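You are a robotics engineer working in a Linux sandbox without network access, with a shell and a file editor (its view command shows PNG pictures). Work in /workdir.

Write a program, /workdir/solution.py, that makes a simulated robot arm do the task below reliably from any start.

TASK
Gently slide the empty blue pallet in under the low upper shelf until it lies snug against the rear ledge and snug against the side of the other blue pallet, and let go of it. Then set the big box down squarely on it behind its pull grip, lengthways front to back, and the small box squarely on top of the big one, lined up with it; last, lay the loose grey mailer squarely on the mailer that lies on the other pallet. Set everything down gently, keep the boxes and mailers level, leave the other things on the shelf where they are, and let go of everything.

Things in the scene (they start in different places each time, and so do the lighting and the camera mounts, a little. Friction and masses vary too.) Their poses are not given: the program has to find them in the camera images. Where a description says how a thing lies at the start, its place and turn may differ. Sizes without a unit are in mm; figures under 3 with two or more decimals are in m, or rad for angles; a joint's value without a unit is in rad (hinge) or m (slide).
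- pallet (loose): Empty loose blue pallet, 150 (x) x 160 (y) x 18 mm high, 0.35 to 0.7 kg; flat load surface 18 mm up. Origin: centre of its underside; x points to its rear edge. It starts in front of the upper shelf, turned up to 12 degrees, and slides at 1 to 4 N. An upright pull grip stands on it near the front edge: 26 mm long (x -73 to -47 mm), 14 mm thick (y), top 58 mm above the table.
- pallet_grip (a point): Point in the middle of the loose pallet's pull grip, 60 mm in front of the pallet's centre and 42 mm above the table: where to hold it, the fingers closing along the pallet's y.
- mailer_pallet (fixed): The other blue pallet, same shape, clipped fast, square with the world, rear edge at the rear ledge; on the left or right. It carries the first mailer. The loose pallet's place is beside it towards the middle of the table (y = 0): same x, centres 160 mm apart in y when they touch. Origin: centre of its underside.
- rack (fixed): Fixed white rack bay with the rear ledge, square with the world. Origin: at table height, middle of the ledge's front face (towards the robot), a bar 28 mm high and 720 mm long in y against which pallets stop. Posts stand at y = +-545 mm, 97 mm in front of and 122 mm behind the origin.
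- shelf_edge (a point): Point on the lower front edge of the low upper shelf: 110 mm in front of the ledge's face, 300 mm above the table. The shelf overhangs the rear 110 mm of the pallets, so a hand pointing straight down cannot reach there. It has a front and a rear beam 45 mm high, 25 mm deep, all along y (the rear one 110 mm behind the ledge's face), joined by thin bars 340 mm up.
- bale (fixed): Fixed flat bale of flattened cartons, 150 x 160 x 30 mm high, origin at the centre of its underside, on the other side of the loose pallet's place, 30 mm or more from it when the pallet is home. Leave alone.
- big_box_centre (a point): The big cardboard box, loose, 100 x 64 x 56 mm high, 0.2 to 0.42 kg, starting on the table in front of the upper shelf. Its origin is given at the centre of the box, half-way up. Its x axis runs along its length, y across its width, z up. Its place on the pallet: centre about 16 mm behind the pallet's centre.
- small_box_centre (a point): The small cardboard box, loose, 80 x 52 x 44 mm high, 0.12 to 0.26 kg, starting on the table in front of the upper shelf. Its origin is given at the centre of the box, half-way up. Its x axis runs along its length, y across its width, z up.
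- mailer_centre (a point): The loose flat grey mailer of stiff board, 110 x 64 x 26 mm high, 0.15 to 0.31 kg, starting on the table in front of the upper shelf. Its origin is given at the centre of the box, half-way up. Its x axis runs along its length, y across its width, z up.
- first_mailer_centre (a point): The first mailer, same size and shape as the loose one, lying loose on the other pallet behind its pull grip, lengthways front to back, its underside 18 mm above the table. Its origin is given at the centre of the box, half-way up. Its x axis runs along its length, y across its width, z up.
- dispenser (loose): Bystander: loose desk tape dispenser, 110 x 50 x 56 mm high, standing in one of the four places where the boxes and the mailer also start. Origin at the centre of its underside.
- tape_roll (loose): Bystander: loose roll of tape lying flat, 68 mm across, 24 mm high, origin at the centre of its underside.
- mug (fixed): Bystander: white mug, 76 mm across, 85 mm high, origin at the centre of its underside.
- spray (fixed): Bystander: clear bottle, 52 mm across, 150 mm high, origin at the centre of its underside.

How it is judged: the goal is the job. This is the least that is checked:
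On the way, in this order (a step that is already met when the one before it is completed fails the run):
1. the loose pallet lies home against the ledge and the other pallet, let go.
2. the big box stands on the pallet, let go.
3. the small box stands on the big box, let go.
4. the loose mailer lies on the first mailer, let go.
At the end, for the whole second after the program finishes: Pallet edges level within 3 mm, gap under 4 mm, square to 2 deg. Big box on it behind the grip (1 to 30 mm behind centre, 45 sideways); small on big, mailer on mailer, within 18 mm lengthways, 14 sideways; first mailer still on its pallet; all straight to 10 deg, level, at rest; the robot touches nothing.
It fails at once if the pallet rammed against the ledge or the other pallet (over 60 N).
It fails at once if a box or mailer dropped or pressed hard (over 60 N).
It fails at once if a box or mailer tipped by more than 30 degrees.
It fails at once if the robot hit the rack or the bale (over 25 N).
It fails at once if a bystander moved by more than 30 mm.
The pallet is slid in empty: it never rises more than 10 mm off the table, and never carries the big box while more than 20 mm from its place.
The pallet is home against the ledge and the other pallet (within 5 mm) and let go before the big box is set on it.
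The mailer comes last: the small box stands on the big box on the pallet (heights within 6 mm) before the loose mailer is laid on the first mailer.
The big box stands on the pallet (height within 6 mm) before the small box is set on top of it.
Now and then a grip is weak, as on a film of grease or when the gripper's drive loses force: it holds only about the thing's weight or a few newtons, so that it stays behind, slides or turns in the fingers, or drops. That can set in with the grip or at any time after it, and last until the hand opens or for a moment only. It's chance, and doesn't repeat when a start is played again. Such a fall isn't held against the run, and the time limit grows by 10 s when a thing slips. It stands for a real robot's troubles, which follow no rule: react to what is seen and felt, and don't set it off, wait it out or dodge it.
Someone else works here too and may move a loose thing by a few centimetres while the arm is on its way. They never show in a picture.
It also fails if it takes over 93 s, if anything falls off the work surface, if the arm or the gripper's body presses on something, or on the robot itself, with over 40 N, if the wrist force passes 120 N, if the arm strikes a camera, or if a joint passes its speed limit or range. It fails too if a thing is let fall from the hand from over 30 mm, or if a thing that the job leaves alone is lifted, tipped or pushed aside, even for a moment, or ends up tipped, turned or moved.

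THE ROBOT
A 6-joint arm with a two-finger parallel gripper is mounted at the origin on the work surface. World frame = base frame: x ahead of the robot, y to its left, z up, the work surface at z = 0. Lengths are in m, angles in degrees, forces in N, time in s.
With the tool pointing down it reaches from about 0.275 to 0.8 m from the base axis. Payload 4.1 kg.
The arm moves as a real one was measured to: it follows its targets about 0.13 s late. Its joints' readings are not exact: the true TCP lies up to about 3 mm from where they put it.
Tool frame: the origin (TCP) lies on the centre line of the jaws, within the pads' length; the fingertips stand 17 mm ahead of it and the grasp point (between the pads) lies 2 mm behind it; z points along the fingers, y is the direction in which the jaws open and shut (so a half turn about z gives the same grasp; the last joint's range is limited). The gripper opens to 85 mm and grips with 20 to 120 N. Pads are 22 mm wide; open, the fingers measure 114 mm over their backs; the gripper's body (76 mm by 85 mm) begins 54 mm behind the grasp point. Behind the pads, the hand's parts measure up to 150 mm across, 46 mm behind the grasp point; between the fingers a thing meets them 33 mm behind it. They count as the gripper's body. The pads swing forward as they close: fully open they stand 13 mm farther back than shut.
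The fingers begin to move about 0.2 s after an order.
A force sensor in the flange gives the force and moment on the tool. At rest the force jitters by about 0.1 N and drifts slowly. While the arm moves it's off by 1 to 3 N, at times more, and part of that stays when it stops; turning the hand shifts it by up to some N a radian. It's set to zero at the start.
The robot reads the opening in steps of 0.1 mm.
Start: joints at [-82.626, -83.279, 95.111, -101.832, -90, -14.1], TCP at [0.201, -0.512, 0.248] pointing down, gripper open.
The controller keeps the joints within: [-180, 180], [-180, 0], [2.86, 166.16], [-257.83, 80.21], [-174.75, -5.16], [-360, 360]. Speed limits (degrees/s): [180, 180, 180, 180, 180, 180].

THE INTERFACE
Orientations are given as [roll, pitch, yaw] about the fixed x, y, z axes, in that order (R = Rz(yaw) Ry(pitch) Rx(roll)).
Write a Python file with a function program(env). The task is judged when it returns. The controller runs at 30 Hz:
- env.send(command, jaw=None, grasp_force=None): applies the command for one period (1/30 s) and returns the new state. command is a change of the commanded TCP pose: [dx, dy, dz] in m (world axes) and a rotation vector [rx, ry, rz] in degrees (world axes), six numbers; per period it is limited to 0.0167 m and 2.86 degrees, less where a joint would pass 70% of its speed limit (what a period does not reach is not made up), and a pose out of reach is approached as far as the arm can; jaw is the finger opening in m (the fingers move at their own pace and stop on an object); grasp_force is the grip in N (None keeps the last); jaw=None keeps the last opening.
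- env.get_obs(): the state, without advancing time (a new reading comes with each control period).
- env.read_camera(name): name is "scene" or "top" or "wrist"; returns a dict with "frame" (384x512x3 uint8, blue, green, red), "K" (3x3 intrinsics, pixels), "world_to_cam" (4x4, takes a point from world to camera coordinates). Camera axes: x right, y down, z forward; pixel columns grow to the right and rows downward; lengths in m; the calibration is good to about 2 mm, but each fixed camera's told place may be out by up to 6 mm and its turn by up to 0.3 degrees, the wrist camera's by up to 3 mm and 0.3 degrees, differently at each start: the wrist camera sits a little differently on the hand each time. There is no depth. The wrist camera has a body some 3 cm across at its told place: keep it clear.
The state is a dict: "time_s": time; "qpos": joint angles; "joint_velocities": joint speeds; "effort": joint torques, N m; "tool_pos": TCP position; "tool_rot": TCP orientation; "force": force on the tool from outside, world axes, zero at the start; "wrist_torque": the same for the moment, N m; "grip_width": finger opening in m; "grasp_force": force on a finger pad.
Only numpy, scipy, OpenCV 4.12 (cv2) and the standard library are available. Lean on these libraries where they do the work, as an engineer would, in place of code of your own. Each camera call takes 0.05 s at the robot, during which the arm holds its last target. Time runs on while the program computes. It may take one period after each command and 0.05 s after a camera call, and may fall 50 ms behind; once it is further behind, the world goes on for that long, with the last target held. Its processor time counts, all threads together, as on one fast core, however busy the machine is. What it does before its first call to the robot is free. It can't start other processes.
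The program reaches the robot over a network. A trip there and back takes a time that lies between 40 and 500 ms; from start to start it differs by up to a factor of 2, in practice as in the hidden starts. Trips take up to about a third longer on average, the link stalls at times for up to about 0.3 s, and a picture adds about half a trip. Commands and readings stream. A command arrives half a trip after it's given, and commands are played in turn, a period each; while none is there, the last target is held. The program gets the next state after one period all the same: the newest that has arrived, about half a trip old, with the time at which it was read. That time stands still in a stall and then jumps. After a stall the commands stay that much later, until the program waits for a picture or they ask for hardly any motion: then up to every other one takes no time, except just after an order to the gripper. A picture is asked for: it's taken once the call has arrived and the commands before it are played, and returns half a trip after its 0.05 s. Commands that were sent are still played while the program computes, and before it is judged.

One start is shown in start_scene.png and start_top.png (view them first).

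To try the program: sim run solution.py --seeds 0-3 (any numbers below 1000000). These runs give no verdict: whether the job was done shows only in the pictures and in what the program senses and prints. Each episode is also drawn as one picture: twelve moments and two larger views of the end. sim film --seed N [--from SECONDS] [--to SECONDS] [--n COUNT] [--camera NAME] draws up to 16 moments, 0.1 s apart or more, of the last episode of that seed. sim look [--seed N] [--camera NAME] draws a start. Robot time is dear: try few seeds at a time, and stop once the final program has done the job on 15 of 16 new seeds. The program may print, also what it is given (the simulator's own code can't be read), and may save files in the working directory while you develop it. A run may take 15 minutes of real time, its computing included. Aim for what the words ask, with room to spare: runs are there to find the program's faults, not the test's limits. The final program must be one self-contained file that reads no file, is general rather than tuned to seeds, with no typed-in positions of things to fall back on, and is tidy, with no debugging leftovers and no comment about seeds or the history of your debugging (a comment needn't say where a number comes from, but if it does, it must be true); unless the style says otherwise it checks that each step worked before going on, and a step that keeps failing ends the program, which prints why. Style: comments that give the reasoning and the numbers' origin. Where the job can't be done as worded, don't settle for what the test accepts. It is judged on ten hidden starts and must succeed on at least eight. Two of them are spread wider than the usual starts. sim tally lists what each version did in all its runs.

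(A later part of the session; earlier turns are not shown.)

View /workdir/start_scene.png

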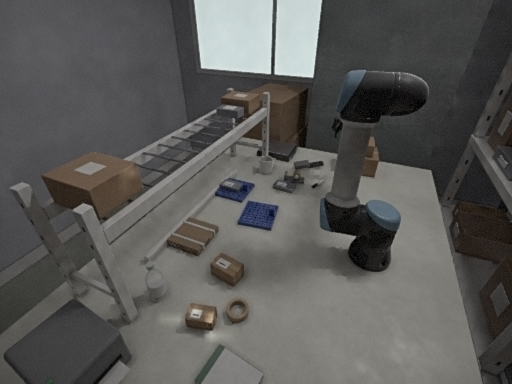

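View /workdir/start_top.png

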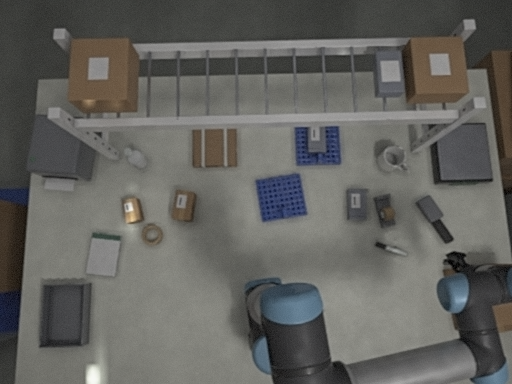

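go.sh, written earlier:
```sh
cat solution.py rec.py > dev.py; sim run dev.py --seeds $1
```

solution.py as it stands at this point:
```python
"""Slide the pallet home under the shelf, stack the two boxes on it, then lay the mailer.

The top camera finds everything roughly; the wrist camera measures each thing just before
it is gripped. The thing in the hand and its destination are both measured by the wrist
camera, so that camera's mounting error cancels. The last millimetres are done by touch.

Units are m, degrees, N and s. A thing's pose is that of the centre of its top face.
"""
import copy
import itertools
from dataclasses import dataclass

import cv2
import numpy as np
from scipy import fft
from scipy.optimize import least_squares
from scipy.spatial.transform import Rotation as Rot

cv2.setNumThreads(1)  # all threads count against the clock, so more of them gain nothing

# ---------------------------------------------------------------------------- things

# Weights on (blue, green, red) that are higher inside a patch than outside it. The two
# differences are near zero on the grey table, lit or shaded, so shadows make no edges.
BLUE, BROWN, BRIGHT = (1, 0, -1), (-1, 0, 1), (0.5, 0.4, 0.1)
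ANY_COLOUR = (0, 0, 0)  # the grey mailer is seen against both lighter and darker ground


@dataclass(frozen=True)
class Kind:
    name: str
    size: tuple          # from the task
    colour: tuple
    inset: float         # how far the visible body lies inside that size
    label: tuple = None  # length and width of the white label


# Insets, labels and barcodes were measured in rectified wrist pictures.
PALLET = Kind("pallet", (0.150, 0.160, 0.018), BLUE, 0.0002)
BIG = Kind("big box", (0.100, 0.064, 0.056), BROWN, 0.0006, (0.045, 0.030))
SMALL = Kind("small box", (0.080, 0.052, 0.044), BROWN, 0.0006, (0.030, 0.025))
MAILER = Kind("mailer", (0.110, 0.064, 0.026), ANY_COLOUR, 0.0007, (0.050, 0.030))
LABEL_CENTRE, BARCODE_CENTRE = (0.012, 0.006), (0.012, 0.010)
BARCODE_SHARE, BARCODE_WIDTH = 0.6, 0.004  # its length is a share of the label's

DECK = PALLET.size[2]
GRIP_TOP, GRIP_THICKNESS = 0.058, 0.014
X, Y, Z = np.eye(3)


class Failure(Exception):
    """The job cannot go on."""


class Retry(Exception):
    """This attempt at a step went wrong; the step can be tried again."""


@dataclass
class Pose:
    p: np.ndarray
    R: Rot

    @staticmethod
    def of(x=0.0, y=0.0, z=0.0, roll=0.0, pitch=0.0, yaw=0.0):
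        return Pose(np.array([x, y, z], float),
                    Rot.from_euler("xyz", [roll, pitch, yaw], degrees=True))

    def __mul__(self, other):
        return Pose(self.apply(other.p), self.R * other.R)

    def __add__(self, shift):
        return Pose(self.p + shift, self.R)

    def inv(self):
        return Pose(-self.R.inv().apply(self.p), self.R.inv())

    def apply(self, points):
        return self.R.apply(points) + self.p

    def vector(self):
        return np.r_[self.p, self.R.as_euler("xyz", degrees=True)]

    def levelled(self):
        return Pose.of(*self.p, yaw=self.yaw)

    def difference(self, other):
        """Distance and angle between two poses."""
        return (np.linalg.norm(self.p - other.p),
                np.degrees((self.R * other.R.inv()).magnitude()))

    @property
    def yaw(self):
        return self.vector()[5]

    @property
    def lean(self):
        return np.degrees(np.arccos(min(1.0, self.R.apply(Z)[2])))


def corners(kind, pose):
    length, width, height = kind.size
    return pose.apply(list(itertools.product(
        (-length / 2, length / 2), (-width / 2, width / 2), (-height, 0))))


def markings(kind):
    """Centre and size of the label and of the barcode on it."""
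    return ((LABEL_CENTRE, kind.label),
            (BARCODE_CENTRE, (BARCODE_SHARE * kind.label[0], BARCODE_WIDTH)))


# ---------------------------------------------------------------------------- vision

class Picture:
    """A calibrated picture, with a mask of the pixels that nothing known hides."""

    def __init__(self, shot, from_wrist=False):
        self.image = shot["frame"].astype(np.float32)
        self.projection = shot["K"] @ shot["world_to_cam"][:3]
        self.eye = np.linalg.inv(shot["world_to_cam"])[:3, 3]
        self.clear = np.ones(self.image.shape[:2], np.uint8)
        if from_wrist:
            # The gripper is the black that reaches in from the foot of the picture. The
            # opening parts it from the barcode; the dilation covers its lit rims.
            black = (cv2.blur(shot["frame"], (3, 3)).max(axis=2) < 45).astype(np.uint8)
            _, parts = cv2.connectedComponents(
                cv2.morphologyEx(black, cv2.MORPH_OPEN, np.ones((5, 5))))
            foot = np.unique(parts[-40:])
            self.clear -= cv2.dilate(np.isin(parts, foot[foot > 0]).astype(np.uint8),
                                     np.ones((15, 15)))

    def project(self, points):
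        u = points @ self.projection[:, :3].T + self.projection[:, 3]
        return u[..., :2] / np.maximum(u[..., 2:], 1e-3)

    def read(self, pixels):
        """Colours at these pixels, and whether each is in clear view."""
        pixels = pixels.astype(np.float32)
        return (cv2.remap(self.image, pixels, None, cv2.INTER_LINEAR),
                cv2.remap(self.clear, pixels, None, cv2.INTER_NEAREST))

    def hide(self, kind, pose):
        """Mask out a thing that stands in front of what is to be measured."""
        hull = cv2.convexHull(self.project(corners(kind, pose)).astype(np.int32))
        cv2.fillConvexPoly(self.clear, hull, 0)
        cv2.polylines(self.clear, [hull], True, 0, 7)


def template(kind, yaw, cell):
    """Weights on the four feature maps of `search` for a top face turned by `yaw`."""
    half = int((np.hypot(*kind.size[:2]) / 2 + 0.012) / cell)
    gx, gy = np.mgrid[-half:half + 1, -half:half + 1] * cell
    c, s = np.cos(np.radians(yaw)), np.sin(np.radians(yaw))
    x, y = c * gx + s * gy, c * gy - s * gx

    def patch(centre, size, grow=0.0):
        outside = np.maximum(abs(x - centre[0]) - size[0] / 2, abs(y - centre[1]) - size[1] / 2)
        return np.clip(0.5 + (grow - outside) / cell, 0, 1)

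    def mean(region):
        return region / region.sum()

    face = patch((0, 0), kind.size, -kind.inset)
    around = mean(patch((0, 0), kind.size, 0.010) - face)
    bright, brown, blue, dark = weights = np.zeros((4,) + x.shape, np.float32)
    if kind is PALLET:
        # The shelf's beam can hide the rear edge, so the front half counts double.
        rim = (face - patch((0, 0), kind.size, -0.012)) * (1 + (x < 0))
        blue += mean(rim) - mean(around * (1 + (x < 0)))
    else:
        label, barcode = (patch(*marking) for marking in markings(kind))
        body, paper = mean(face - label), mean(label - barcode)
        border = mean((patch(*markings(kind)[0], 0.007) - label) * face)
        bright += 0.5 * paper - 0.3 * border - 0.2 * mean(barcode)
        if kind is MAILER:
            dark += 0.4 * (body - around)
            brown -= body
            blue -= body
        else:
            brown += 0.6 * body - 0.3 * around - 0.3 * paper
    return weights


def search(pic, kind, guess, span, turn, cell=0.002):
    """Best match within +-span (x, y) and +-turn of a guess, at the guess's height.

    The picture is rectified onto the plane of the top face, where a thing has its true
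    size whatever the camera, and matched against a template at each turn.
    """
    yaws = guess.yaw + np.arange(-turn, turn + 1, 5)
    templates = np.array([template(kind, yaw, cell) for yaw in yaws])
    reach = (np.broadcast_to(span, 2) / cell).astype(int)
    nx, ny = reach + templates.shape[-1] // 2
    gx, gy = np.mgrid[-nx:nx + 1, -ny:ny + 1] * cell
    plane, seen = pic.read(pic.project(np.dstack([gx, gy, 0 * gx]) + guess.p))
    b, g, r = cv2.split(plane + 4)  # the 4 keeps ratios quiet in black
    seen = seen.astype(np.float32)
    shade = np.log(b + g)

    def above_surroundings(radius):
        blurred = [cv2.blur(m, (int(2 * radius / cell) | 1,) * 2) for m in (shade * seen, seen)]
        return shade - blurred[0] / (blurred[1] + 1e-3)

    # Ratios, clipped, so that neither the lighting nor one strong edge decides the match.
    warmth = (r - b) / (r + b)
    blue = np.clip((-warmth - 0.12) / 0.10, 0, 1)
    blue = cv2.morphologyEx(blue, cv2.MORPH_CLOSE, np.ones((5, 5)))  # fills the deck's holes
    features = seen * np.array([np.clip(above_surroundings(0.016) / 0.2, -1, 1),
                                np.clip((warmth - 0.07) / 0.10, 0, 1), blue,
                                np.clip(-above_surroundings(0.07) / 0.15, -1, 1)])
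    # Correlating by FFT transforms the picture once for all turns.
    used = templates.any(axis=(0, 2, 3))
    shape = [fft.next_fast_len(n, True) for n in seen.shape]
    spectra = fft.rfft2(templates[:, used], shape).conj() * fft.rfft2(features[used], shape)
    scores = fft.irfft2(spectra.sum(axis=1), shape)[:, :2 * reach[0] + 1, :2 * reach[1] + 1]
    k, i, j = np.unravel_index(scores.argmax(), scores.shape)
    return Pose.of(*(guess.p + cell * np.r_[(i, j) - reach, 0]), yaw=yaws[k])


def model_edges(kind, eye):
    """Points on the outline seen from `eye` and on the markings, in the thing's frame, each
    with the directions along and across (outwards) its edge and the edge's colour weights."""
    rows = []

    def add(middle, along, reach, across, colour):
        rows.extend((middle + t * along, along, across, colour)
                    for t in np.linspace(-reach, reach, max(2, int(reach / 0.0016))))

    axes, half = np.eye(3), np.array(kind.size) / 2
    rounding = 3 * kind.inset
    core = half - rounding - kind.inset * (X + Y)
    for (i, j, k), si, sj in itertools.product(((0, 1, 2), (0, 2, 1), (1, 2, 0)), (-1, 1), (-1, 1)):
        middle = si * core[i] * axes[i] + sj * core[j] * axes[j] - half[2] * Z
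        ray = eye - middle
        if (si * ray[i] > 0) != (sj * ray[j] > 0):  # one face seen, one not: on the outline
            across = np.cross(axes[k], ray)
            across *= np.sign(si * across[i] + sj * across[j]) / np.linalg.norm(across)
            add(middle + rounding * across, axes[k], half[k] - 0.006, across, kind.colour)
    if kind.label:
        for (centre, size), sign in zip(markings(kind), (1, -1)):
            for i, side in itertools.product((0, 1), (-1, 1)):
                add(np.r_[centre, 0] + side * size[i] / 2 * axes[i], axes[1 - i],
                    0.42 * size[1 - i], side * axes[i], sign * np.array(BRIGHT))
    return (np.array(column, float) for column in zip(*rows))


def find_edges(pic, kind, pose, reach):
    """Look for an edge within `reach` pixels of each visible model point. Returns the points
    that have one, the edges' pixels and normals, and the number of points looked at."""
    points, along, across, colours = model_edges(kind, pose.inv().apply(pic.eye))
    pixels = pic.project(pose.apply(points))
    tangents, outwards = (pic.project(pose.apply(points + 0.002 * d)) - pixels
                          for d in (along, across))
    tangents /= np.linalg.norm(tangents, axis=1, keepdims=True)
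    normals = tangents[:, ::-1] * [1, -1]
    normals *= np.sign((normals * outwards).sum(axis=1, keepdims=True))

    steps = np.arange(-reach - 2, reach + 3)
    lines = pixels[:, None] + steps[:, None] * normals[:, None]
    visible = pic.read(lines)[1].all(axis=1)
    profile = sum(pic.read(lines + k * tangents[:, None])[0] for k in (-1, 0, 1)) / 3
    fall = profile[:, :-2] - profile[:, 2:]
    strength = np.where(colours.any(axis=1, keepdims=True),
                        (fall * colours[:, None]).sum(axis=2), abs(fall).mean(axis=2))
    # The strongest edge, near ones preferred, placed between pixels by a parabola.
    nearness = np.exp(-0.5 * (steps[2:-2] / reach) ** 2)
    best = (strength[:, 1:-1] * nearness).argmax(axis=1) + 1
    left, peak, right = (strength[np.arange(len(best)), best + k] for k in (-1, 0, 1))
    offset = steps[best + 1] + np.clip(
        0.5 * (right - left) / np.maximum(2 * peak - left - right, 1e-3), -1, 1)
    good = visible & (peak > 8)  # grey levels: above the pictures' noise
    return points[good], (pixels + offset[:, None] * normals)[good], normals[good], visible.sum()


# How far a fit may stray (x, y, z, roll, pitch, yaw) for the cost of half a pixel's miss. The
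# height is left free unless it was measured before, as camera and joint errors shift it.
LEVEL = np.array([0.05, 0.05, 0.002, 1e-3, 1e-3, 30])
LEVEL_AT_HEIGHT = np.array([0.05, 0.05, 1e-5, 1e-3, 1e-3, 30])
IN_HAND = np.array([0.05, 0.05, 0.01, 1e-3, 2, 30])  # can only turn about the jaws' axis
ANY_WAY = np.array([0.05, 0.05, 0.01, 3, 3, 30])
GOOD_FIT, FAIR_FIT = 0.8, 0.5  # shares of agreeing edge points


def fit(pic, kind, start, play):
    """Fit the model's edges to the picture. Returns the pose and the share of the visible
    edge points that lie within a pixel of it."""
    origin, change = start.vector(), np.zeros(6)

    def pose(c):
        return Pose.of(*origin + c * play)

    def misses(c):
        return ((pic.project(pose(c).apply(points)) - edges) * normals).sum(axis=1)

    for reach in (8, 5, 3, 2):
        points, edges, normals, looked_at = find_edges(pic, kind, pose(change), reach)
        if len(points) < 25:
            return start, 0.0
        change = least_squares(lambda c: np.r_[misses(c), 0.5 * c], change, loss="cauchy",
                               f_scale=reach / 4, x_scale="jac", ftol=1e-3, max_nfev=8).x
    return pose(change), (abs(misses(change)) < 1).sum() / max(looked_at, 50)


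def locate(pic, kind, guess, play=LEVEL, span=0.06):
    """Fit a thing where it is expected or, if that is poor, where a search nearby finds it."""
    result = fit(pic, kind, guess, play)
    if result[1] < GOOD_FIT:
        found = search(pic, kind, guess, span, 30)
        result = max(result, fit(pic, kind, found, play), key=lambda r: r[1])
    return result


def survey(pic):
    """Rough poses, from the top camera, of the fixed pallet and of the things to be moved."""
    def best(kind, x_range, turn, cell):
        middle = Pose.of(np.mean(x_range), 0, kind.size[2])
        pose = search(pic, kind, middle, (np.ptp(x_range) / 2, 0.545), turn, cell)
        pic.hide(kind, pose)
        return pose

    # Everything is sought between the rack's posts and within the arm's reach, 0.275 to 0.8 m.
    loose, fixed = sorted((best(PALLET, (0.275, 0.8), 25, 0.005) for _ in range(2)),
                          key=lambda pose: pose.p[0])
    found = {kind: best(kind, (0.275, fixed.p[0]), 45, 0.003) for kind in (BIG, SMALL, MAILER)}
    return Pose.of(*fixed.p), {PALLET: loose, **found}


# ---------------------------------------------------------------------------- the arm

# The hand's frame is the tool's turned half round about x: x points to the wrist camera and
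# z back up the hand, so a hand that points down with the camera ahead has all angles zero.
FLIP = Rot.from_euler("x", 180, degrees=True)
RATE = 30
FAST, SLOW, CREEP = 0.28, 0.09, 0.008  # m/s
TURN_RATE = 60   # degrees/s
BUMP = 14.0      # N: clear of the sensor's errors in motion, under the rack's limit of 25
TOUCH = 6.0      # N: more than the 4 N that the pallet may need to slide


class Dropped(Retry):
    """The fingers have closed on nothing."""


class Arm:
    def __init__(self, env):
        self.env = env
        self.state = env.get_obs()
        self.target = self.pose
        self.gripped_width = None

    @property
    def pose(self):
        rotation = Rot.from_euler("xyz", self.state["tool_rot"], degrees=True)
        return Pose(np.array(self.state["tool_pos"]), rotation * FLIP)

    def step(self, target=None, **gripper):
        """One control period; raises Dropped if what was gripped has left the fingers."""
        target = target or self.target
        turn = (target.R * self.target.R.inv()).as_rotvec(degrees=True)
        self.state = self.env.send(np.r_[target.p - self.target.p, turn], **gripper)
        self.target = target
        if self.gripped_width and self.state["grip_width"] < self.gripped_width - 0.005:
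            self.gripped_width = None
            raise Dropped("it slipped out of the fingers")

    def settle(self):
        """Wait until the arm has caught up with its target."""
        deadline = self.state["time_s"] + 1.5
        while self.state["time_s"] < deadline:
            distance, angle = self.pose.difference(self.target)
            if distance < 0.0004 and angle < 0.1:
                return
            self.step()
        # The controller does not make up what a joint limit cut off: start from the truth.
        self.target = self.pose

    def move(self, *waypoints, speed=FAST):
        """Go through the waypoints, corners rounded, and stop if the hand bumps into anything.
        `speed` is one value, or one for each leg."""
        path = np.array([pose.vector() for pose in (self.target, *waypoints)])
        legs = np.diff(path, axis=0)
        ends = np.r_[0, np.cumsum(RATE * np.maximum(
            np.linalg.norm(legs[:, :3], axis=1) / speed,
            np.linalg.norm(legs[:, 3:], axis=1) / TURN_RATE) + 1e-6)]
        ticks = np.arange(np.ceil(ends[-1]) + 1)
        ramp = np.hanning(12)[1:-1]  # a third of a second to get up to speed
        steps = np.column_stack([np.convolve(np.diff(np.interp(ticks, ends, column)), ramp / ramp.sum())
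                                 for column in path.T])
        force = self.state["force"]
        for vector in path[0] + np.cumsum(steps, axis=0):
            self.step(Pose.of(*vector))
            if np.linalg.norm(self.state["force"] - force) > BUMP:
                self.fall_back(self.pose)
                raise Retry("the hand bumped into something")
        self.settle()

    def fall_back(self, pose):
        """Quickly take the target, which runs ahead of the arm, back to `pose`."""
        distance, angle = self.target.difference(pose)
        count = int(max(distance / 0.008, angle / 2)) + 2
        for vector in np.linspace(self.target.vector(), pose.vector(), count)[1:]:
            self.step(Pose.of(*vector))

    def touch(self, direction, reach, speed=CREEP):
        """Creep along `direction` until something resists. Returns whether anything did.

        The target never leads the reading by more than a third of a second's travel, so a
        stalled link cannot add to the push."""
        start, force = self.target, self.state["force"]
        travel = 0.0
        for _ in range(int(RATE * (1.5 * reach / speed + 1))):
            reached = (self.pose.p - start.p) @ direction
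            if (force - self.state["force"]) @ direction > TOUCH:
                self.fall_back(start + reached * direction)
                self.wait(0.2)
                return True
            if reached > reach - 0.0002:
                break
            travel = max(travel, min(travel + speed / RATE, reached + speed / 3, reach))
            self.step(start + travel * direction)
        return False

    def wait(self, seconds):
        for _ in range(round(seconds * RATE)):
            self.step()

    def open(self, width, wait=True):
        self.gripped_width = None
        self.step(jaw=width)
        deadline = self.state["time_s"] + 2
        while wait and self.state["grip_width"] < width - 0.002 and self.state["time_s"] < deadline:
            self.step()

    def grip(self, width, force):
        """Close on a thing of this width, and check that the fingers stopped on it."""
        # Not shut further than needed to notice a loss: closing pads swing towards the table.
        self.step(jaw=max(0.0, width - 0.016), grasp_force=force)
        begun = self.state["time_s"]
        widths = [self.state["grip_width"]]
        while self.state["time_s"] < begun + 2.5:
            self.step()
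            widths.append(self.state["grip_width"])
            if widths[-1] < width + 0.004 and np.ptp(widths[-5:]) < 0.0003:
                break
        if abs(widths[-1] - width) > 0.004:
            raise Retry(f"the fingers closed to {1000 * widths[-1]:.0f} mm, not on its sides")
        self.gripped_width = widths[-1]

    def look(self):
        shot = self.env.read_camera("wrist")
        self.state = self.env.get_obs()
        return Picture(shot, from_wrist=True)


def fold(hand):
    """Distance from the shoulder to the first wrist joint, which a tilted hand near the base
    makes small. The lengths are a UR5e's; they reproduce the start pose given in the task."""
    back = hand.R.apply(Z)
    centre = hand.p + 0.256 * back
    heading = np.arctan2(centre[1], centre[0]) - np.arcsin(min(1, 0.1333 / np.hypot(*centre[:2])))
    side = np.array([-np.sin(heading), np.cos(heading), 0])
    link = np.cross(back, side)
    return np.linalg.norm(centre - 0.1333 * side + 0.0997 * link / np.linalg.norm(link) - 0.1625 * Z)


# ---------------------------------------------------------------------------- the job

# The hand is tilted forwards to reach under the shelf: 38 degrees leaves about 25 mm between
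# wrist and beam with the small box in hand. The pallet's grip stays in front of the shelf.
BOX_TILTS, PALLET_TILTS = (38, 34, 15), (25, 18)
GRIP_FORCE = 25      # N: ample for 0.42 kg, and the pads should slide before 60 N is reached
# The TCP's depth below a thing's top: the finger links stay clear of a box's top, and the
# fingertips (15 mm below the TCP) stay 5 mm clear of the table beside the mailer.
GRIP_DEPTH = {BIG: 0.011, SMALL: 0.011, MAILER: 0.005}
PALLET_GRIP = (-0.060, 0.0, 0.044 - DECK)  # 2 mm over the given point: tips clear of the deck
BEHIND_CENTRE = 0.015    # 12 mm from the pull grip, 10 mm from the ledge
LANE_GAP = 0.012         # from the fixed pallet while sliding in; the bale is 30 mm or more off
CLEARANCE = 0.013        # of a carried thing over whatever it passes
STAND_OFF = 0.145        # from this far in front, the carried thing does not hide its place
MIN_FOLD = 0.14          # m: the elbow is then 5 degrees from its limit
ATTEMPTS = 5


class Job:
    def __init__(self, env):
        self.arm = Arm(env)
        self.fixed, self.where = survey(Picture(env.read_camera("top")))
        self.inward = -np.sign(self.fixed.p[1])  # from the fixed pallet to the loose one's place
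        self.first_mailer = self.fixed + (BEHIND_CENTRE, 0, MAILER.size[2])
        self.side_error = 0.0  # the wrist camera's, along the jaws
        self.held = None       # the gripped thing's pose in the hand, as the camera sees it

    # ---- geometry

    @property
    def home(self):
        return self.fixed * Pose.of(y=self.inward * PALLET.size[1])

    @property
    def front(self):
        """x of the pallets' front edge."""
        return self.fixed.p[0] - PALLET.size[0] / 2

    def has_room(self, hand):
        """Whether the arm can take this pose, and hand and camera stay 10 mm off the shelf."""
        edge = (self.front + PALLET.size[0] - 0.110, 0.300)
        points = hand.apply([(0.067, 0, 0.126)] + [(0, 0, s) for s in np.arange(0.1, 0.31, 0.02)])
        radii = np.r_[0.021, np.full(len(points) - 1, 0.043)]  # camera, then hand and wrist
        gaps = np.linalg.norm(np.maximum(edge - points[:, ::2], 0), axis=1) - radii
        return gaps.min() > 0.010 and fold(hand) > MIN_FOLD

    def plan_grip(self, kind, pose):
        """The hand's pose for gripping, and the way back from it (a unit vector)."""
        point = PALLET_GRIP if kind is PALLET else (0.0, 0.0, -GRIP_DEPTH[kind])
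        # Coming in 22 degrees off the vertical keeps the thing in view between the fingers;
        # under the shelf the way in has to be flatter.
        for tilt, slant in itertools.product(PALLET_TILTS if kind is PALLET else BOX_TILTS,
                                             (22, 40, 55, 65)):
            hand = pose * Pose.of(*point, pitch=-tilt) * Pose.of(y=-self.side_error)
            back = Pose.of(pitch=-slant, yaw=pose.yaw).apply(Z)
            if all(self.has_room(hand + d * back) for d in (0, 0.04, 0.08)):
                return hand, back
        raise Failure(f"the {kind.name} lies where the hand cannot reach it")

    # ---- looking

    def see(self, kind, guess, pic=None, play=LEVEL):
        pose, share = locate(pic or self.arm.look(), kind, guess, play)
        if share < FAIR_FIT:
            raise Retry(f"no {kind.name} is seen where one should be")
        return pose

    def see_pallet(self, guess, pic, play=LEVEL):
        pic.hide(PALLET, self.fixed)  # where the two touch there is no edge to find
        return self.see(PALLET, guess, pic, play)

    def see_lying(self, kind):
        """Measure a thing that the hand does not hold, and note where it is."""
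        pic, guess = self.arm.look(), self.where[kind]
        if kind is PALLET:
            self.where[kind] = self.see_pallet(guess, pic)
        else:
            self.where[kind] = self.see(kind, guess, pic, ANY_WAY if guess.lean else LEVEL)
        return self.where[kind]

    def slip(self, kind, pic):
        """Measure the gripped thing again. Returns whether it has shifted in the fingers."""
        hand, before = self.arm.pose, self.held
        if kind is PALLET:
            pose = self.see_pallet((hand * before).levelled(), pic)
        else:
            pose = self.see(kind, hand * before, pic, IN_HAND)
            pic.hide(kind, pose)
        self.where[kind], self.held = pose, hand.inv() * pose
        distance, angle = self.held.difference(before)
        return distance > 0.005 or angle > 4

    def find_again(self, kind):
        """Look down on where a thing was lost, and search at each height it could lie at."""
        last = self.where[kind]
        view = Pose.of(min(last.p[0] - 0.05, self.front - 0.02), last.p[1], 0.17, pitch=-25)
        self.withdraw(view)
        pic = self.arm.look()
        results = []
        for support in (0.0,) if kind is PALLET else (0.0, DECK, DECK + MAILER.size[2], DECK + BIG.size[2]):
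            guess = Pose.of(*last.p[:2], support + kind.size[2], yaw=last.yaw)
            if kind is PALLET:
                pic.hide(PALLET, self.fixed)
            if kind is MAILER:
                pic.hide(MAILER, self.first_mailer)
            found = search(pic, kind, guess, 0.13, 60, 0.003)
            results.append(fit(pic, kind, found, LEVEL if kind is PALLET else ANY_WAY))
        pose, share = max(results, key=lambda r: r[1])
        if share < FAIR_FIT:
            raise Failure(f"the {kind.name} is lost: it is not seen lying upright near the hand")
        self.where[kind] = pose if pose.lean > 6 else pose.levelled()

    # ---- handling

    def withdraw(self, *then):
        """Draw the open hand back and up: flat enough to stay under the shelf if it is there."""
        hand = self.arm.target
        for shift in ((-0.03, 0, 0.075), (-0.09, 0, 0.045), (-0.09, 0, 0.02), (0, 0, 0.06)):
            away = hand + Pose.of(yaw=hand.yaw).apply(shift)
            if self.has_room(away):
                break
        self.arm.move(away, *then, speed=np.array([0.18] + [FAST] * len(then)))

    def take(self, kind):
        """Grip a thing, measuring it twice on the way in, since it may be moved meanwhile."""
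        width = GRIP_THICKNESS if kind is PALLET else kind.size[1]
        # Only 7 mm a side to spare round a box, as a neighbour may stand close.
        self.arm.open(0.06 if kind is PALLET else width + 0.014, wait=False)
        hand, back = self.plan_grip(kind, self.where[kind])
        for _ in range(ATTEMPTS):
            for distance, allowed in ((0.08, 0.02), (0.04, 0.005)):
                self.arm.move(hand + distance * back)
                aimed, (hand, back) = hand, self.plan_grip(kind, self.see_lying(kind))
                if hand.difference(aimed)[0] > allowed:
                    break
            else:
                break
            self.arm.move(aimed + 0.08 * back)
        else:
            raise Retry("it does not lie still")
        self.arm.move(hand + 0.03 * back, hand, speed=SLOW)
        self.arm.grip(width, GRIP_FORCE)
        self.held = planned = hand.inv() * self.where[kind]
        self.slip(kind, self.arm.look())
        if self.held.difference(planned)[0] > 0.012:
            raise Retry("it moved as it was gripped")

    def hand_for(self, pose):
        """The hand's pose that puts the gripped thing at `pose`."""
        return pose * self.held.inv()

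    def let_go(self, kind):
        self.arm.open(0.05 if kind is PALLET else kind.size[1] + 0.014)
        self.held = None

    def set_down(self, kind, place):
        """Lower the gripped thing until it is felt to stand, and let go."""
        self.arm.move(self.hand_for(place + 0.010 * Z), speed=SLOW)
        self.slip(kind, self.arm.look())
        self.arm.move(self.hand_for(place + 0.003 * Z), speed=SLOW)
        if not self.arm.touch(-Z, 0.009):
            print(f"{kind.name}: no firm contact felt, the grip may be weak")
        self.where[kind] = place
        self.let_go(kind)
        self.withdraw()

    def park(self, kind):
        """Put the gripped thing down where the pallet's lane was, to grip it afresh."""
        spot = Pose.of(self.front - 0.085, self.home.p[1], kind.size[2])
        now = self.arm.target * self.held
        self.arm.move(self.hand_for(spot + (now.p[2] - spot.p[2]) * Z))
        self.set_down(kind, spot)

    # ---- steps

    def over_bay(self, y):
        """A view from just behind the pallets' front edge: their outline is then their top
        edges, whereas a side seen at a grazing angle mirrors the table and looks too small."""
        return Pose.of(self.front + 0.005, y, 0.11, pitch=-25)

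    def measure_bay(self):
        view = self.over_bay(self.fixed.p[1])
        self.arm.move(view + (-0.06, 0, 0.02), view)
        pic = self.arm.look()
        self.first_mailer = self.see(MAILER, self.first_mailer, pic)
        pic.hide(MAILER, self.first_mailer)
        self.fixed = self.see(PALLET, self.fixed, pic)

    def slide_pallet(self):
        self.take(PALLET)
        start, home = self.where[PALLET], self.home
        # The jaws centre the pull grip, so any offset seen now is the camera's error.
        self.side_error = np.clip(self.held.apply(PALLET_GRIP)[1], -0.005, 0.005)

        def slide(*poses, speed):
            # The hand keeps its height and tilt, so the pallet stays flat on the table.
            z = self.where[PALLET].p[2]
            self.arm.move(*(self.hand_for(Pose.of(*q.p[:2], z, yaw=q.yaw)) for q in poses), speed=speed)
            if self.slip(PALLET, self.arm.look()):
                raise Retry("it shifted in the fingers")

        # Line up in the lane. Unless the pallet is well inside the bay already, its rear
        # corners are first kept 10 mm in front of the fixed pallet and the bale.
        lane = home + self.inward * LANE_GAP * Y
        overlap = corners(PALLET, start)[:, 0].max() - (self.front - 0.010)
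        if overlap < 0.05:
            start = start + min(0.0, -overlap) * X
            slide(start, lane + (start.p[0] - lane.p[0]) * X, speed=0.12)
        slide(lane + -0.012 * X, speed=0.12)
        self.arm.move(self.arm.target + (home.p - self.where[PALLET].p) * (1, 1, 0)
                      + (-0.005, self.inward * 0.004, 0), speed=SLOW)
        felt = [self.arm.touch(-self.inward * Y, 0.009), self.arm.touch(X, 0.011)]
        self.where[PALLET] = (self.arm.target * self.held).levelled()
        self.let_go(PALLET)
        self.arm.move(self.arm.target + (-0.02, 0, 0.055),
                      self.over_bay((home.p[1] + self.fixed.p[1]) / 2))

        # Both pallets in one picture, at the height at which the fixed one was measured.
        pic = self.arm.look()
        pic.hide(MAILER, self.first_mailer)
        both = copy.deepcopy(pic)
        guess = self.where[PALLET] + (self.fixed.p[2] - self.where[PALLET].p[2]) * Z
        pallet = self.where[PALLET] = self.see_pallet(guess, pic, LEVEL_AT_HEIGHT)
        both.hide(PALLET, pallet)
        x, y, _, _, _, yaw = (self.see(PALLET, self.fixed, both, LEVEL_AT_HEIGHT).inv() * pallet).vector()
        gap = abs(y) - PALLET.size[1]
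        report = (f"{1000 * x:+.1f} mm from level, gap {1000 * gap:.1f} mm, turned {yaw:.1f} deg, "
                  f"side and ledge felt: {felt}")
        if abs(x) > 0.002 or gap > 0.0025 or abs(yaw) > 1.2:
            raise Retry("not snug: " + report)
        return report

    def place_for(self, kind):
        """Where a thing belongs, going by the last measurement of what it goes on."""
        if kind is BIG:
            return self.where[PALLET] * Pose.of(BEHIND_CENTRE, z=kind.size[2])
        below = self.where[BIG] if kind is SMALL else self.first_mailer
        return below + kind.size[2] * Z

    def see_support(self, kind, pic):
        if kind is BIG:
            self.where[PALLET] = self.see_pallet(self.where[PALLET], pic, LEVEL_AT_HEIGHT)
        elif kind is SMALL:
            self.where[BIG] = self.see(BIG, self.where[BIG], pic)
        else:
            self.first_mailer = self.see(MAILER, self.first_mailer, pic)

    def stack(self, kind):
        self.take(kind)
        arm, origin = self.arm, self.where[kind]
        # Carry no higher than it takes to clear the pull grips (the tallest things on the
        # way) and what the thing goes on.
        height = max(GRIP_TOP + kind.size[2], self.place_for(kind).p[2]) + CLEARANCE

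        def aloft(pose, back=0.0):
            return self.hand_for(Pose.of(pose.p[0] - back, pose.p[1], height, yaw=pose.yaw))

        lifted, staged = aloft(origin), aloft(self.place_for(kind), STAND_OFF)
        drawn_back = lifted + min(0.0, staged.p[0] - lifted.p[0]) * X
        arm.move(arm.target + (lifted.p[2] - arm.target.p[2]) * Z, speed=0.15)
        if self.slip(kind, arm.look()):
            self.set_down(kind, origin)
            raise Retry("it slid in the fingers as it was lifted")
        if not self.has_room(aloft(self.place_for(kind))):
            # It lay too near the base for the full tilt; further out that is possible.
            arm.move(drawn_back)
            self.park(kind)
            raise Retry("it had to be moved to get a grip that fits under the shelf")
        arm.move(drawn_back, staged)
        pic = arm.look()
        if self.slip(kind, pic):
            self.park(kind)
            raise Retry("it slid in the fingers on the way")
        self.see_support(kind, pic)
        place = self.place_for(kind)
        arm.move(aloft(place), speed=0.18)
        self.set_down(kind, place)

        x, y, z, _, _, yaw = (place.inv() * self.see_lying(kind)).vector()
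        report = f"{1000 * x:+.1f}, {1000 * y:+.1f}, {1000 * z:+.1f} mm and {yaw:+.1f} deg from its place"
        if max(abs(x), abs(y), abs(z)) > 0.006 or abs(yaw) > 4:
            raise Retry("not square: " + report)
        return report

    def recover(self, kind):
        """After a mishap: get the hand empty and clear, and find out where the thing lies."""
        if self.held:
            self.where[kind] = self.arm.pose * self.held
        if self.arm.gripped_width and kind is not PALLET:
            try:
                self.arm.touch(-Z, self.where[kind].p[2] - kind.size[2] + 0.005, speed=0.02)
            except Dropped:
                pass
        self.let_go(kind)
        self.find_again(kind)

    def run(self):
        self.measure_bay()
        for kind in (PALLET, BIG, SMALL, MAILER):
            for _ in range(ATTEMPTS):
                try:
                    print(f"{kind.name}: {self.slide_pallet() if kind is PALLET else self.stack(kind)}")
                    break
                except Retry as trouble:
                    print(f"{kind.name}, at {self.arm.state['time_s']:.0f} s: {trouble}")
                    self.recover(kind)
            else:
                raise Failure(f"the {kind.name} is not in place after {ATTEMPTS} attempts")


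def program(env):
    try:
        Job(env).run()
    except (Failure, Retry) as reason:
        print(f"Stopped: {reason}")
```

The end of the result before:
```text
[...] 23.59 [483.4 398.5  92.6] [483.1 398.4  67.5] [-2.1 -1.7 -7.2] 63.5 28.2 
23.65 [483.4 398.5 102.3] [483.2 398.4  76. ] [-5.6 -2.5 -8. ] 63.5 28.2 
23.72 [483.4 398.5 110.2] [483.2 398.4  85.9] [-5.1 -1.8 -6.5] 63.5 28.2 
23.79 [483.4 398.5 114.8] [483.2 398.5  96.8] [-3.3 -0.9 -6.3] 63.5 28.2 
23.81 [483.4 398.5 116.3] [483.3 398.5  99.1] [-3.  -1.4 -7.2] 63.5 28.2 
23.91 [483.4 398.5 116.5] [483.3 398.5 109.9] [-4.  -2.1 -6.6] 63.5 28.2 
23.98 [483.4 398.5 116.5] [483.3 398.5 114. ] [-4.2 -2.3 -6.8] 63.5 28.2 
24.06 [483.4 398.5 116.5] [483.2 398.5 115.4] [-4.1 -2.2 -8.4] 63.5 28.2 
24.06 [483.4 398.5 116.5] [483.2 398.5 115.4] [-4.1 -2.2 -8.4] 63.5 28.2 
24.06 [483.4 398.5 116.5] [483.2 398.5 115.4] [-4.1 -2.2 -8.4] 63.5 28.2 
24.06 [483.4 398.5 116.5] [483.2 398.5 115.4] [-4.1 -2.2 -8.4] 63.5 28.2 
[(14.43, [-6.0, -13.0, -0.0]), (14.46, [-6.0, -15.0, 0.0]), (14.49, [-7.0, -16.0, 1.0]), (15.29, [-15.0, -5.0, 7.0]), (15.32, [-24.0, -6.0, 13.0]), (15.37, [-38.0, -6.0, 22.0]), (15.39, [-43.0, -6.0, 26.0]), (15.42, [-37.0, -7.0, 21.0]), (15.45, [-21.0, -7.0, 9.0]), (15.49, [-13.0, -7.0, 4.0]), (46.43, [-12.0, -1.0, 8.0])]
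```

```bash
cd /workdir; cat > ed.py <<'E'
def edit(*pairs):
    s=open('/workdir/solution.py').read()
    for a,b in pairs:
        assert s.count(a)==1,(s.count(a),a)
        s=s.replace(a,b)
    open('/workdir/solution.py','w').write(s)
E
python3 - <<'E'
from ed import edit
edit(
('''        self.clear = np.ones(self.image.shape[:2], np.uint8)
''','''        self.clear = np.ones(self.image.shape[:2], np.uint8)
        self.contrast = np.ones_like(self.clear)  # where an outline would show
'''),
('''    def read(self, pixels):
        """Colours at these pixels, and whether each is in clear view."""
        pixels = pixels.astype(np.float32)
        return (cv2.remap(self.image, pixels, None, cv2.INTER_LINEAR),
                cv2.remap(self.clear, pixels, None, cv2.INTER_NEAREST))

    def hide(self, kind, pose):
        """Mask out a thing that stands in front of what is to be measured."""
        hull = cv2.convexHull(self.project(corners(kind, pose)).astype(np.int32))
        cv2.fillConvexPoly(self.clear, hull, 0)
        cv2.polylines(self.clear, [hull], True, 0, 7)
''','''    def hide(self, kind, pose, mask=None):
        """Strike a thing out of a mask; by default, as hiding what is to be measured."""
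        mask = self.clear if mask is None else mask
        hull = cv2.convexHull(self.project(corners(kind, pose)).astype(np.int32))
        cv2.fillConvexPoly(mask, hull, 0)
        cv2.polylines(mask, [hull], True, 0, 5)


def sample(image, pixels):
    return cv2.remap(image, pixels.astype(np.float32), None, cv2.INTER_LINEAR)
'''),
('''    plane, seen = pic.read(pic.project(np.dstack([gx, gy, 0 * gx]) + guess.p))
    b, g, r = cv2.split(plane + 4)  # the 4 keeps ratios quiet in black
    seen = seen.astype(np.float32)
''','''    pixels = pic.project(np.dstack([gx, gy, 0 * gx]) + guess.p)
    b, g, r = cv2.split(sample(pic.image, pixels) + 4)  # the 4 keeps ratios quiet in black
    seen = sample(pic.clear, pixels).astype(np.float32)
'''),
('''    visible = pic.read(lines)[1].all(axis=1)
    profile = sum(pic.read(lines + k * tangents[:, None])[0] for k in (-1, 0, 1)) / 3
''','''    printed = points[:, 2] == 0
    visible = sample(pic.clear, lines).all(axis=1) & (printed | sample(pic.contrast, lines).all(axis=1))
    profile = sum(sample(pic.image, lines + k * tangents[:, None]) for k in (-1, 0, 1)) / 3
'''),
("FAST, SLOW, CREEP = 0.28, 0.09, 0.008  # m/s","FAST, SLOW = 0.28, 0.09  # m/s"),
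("BUMP = 14.0 ","BUMP = 18.0 "),
('''        """Wait until the arm has caught up with its target."""''','''        """Wait until the arm is at rest at its target, give or take its sag under load."""'''),
("if distance < 0.0004 and angle < 0.1:",'if distance < 0.0015 and angle < 0.5 and abs(self.state["joint_velocities"]).max() < 0.7:'),
("reach, speed=CREEP):","reach, speed):"),
('''start, force = self.target, self.state["force"]''','''start, origin, force = self.target, self.pose.p, self.state["force"]'''),
("reached = (self.pose.p - start.p) @ direction","reached = (self.pose.p - origin) @ direction"),
("if reached > reach - 0.0002:","if reached > 0.9 * reach:"),
("self.arm.touch(-Z, 0.009)","self.arm.touch(-Z, 0.009, 0.007)"),
('''(-0.005, self.inward * 0.004, 0), speed=SLOW)
        felt = [self.arm.touch(-self.inward * Y, 0.009), self.arm.touch(X, 0.011)]''','''(-0.003, self.inward * 0.003, 0), speed=0.04)
        # Pushing on the ledge is stiff (about 45 N/mm was measured), hence only 2 mm/s.
        felt = [self.arm.touch(-self.inward * Y, 0.008, 0.005), self.arm.touch(X, 0.007, 0.002)]'''),
('''    def see_pallet(self, guess, pic, play=LEVEL):
        pic.hide(PALLET, self.fixed)  # where the two touch there is no edge to find
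        return self.see(PALLET, guess, pic, play)
''','''    def look_for(self, kind):
        """A wrist picture, prepared so that a thing is not confused with its look-alike."""
        pic = self.arm.look()
        if kind is PALLET:
            pic.hide(PALLET, self.fixed)
        elif kind is SMALL:
            pic.hide(BIG, self.where[BIG], pic.contrast)
        elif kind is MAILER:
            pic.hide(MAILER, self.first_mailer, pic.contrast)
        return pic
'''),
('''    def see(self, kind, guess, pic=None, play=LEVEL):
        pose, share = locate(pic or self.arm.look(), kind, guess, play)''','''    def see(self, kind, guess, pic, play=LEVEL):
        pose, share = locate(pic, kind, guess, play)'''),
('''    def see_lying(self, kind):''','''    def see_lying(self, kind, play=LEVEL):'''),
('''        pic, guess = self.arm.look(), self.where[kind]
        if kind is PALLET:
            self.where[kind] = self.see_pallet(guess, pic)
        else:
            self.where[kind] = self.see(kind, guess, pic, ANY_WAY if guess.lean else LEVEL)
''','''        guess = self.where[kind]
        self.where[kind] = self.see(kind, guess, self.look_for(kind), ANY_WAY if guess.lean > 3 else play)
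'''),
('''    def slip(self, kind, pic):
        """Measure the gripped thing again. Returns whether it has shifted in the fingers."""
        hand, before = self.arm.pose, self.held
        if kind is PALLET:
            pose = self.see_pallet((hand * before).levelled(), pic)
        else:
            pose = self.see(kind, hand * before, pic, IN_HAND)
            pic.hide(kind, pose)
''','''    def slip(self, kind, pic=None):
        """Measure the gripped thing again. Returns whether it has shifted in the fingers."""
        pic = pic or self.look_for(kind)
        hand, before = self.arm.pose, self.held
        if kind is PALLET:
            pose = self.see(kind, (hand * before).levelled(), pic)
        else:
            pose = self.see(kind, hand * before, pic, IN_HAND)
'''),
('''        self.withdraw(view)
        pic = self.arm.look()
''','''        self.withdraw(view)
        pic = self.look_for(kind)
'''),
('''            if kind is PALLET:
                pic.hide(PALLET, self.fixed)
            if kind is MAILER:
                pic.hide(MAILER, self.first_mailer)
''',''),
('''        self.slip(kind, self.arm.look())
        if self.held''','''        self.slip(kind)
        if self.held'''),
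('''        self.slip(kind, self.arm.look())
        self.arm.move''','''        self.slip(kind)
        self.arm.move'''),
("self.slip(PALLET, self.arm.look())","self.slip(PALLET)"),
("self.slip(kind, arm.look())","self.slip(kind)"),
('''        pallet = self.where[PALLET] = self.see_pallet(guess, pic, LEVEL_AT_HEIGHT)''','''        pic.hide(PALLET, self.fixed)
        pallet = self.where[PALLET] = self.see(PALLET, guess, pic, LEVEL_AT_HEIGHT)'''),
('''        if kind is BIG:
            self.where[PALLET] = self.see_pallet(self.where[PALLET], pic, LEVEL_AT_HEIGHT)
        elif kind is SMALL:
            self.where[BIG] = self.see(BIG, self.where[BIG], pic)
        else:
            self.first_mailer = self.see(MAILER, self.first_mailer, pic)
''','''        """Measure again what the carried thing goes on, in case it has been moved."""
        pic.hide(kind, self.where[kind])
        if kind is BIG:
            pic.hide(PALLET, self.fixed)
            self.where[PALLET] = self.see(PALLET, self.where[PALLET], pic, LEVEL_AT_HEIGHT)
        elif kind is SMALL:
            self.where[BIG] = self.see(BIG, self.where[BIG], pic)
        else:
            self.first_mailer = self.see(MAILER, self.first_mailer, pic)
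'''),
("(place.inv() * self.see_lying(kind))","(place.inv() * self.see_lying(kind, LEVEL_AT_HEIGHT))"),
)
E
sh go.sh 0-3
```

```text
seed 0: ran (60.21 s, 0.38 s of it while the program computed)
  peaks (forces smoothed over 0.04 s; joint_speed as a share of its limit): {'wrist_N': 10.25, 'joint_speed': 0.4}
  printed:
    pallet: +0.1 mm from level, gap -0.7 mm, turned 0.0 deg, side and ledge felt: [True, False]
    big box: -0.4, +0.6, -0.0 mm and +0.2 deg from its place
    small box: -0.9, +0.3, -0.0 mm and +0.2 deg from its place
    mailer: -1.7, +0.5, -0.0 mm and -0.1 deg from its place
    key 154033
seed 1: ran (57.08 s, 0.49 s of it while the program computed)
  peaks (forces smoothed over 0.04 s; joint_speed as a share of its limit): {'wrist_N': 17.83, 'joint_speed': 0.28}
  printed:
    pallet: -0.1 mm from level, gap -0.1 mm, turned 0.0 deg, side and ledge felt: [True, True]
    big box: +0.2, +0.4, +0.0 mm and +0.1 deg from its place
    small box: -1.0, +0.1, -0.0 mm and +0.1 deg from its place
    mailer: -1.6, +0.1, -0.0 mm and -0.2 deg from its place
    key 373686
seed 2: ran (61.84 s, 0.38 s of it while the program computed)
  peaks (forces smoothed over 0.04 s; joint_speed as a share of its limit): {'wrist_N': 15.12, 'joint_speed': 0.27}; upsets: ['pallet was moved 19 mm at 2.8 s']
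  printed:
    pallet: +0.3 mm from level, gap -0.4 mm, turned 0.0 deg, side and ledge felt: [True, True]
    big box: -0.7, -0.3, +0.0 mm and +0.3 deg from its place
    small box: -1.9, -0.6, -0.0 mm and -0.0 deg from its place
    mailer: -2.2, -0.3, -0.0 mm and -0.2 deg from its place
    key 24085
seed 3: ran (79.89 s, 0.72 s of it while the program computed)
  peaks (forces smoothed over 0.04 s; joint_speed as a share of its limit): {'wrist_N': 17.48, 'joint_speed': 0.51}; upsets: ['pallet was moved 25 mm at 2.0 s']
  printed:
    pallet: -0.1 mm from level, gap -0.8 mm, turned 0.0 deg, side and ledge felt: [True, True]
    big box, at 24 s: it slipped out of the fingers
    big box, at 36 s: it slid in the fingers as it was lifted
    big box: -0.4, +0.2, +0.0 mm and +0.3 deg from its place
    small box: -0.9, +0.1, -0.0 mm and +0.1 deg from its place
    mailer: -2.2, +0.2, -0.0 mm and -0.2 deg from its place
    key 289106
seed 0 drawn, picture: /workdir/pics/film_27_0.png
seed 1 drawn, picture: /workdir/pics/film_27_1.png
seed 2 drawn, picture: /workdir/pics/film_27_2.png
seed 3 drawn, picture: /workdir/pics/film_27_3.png
4 run
```

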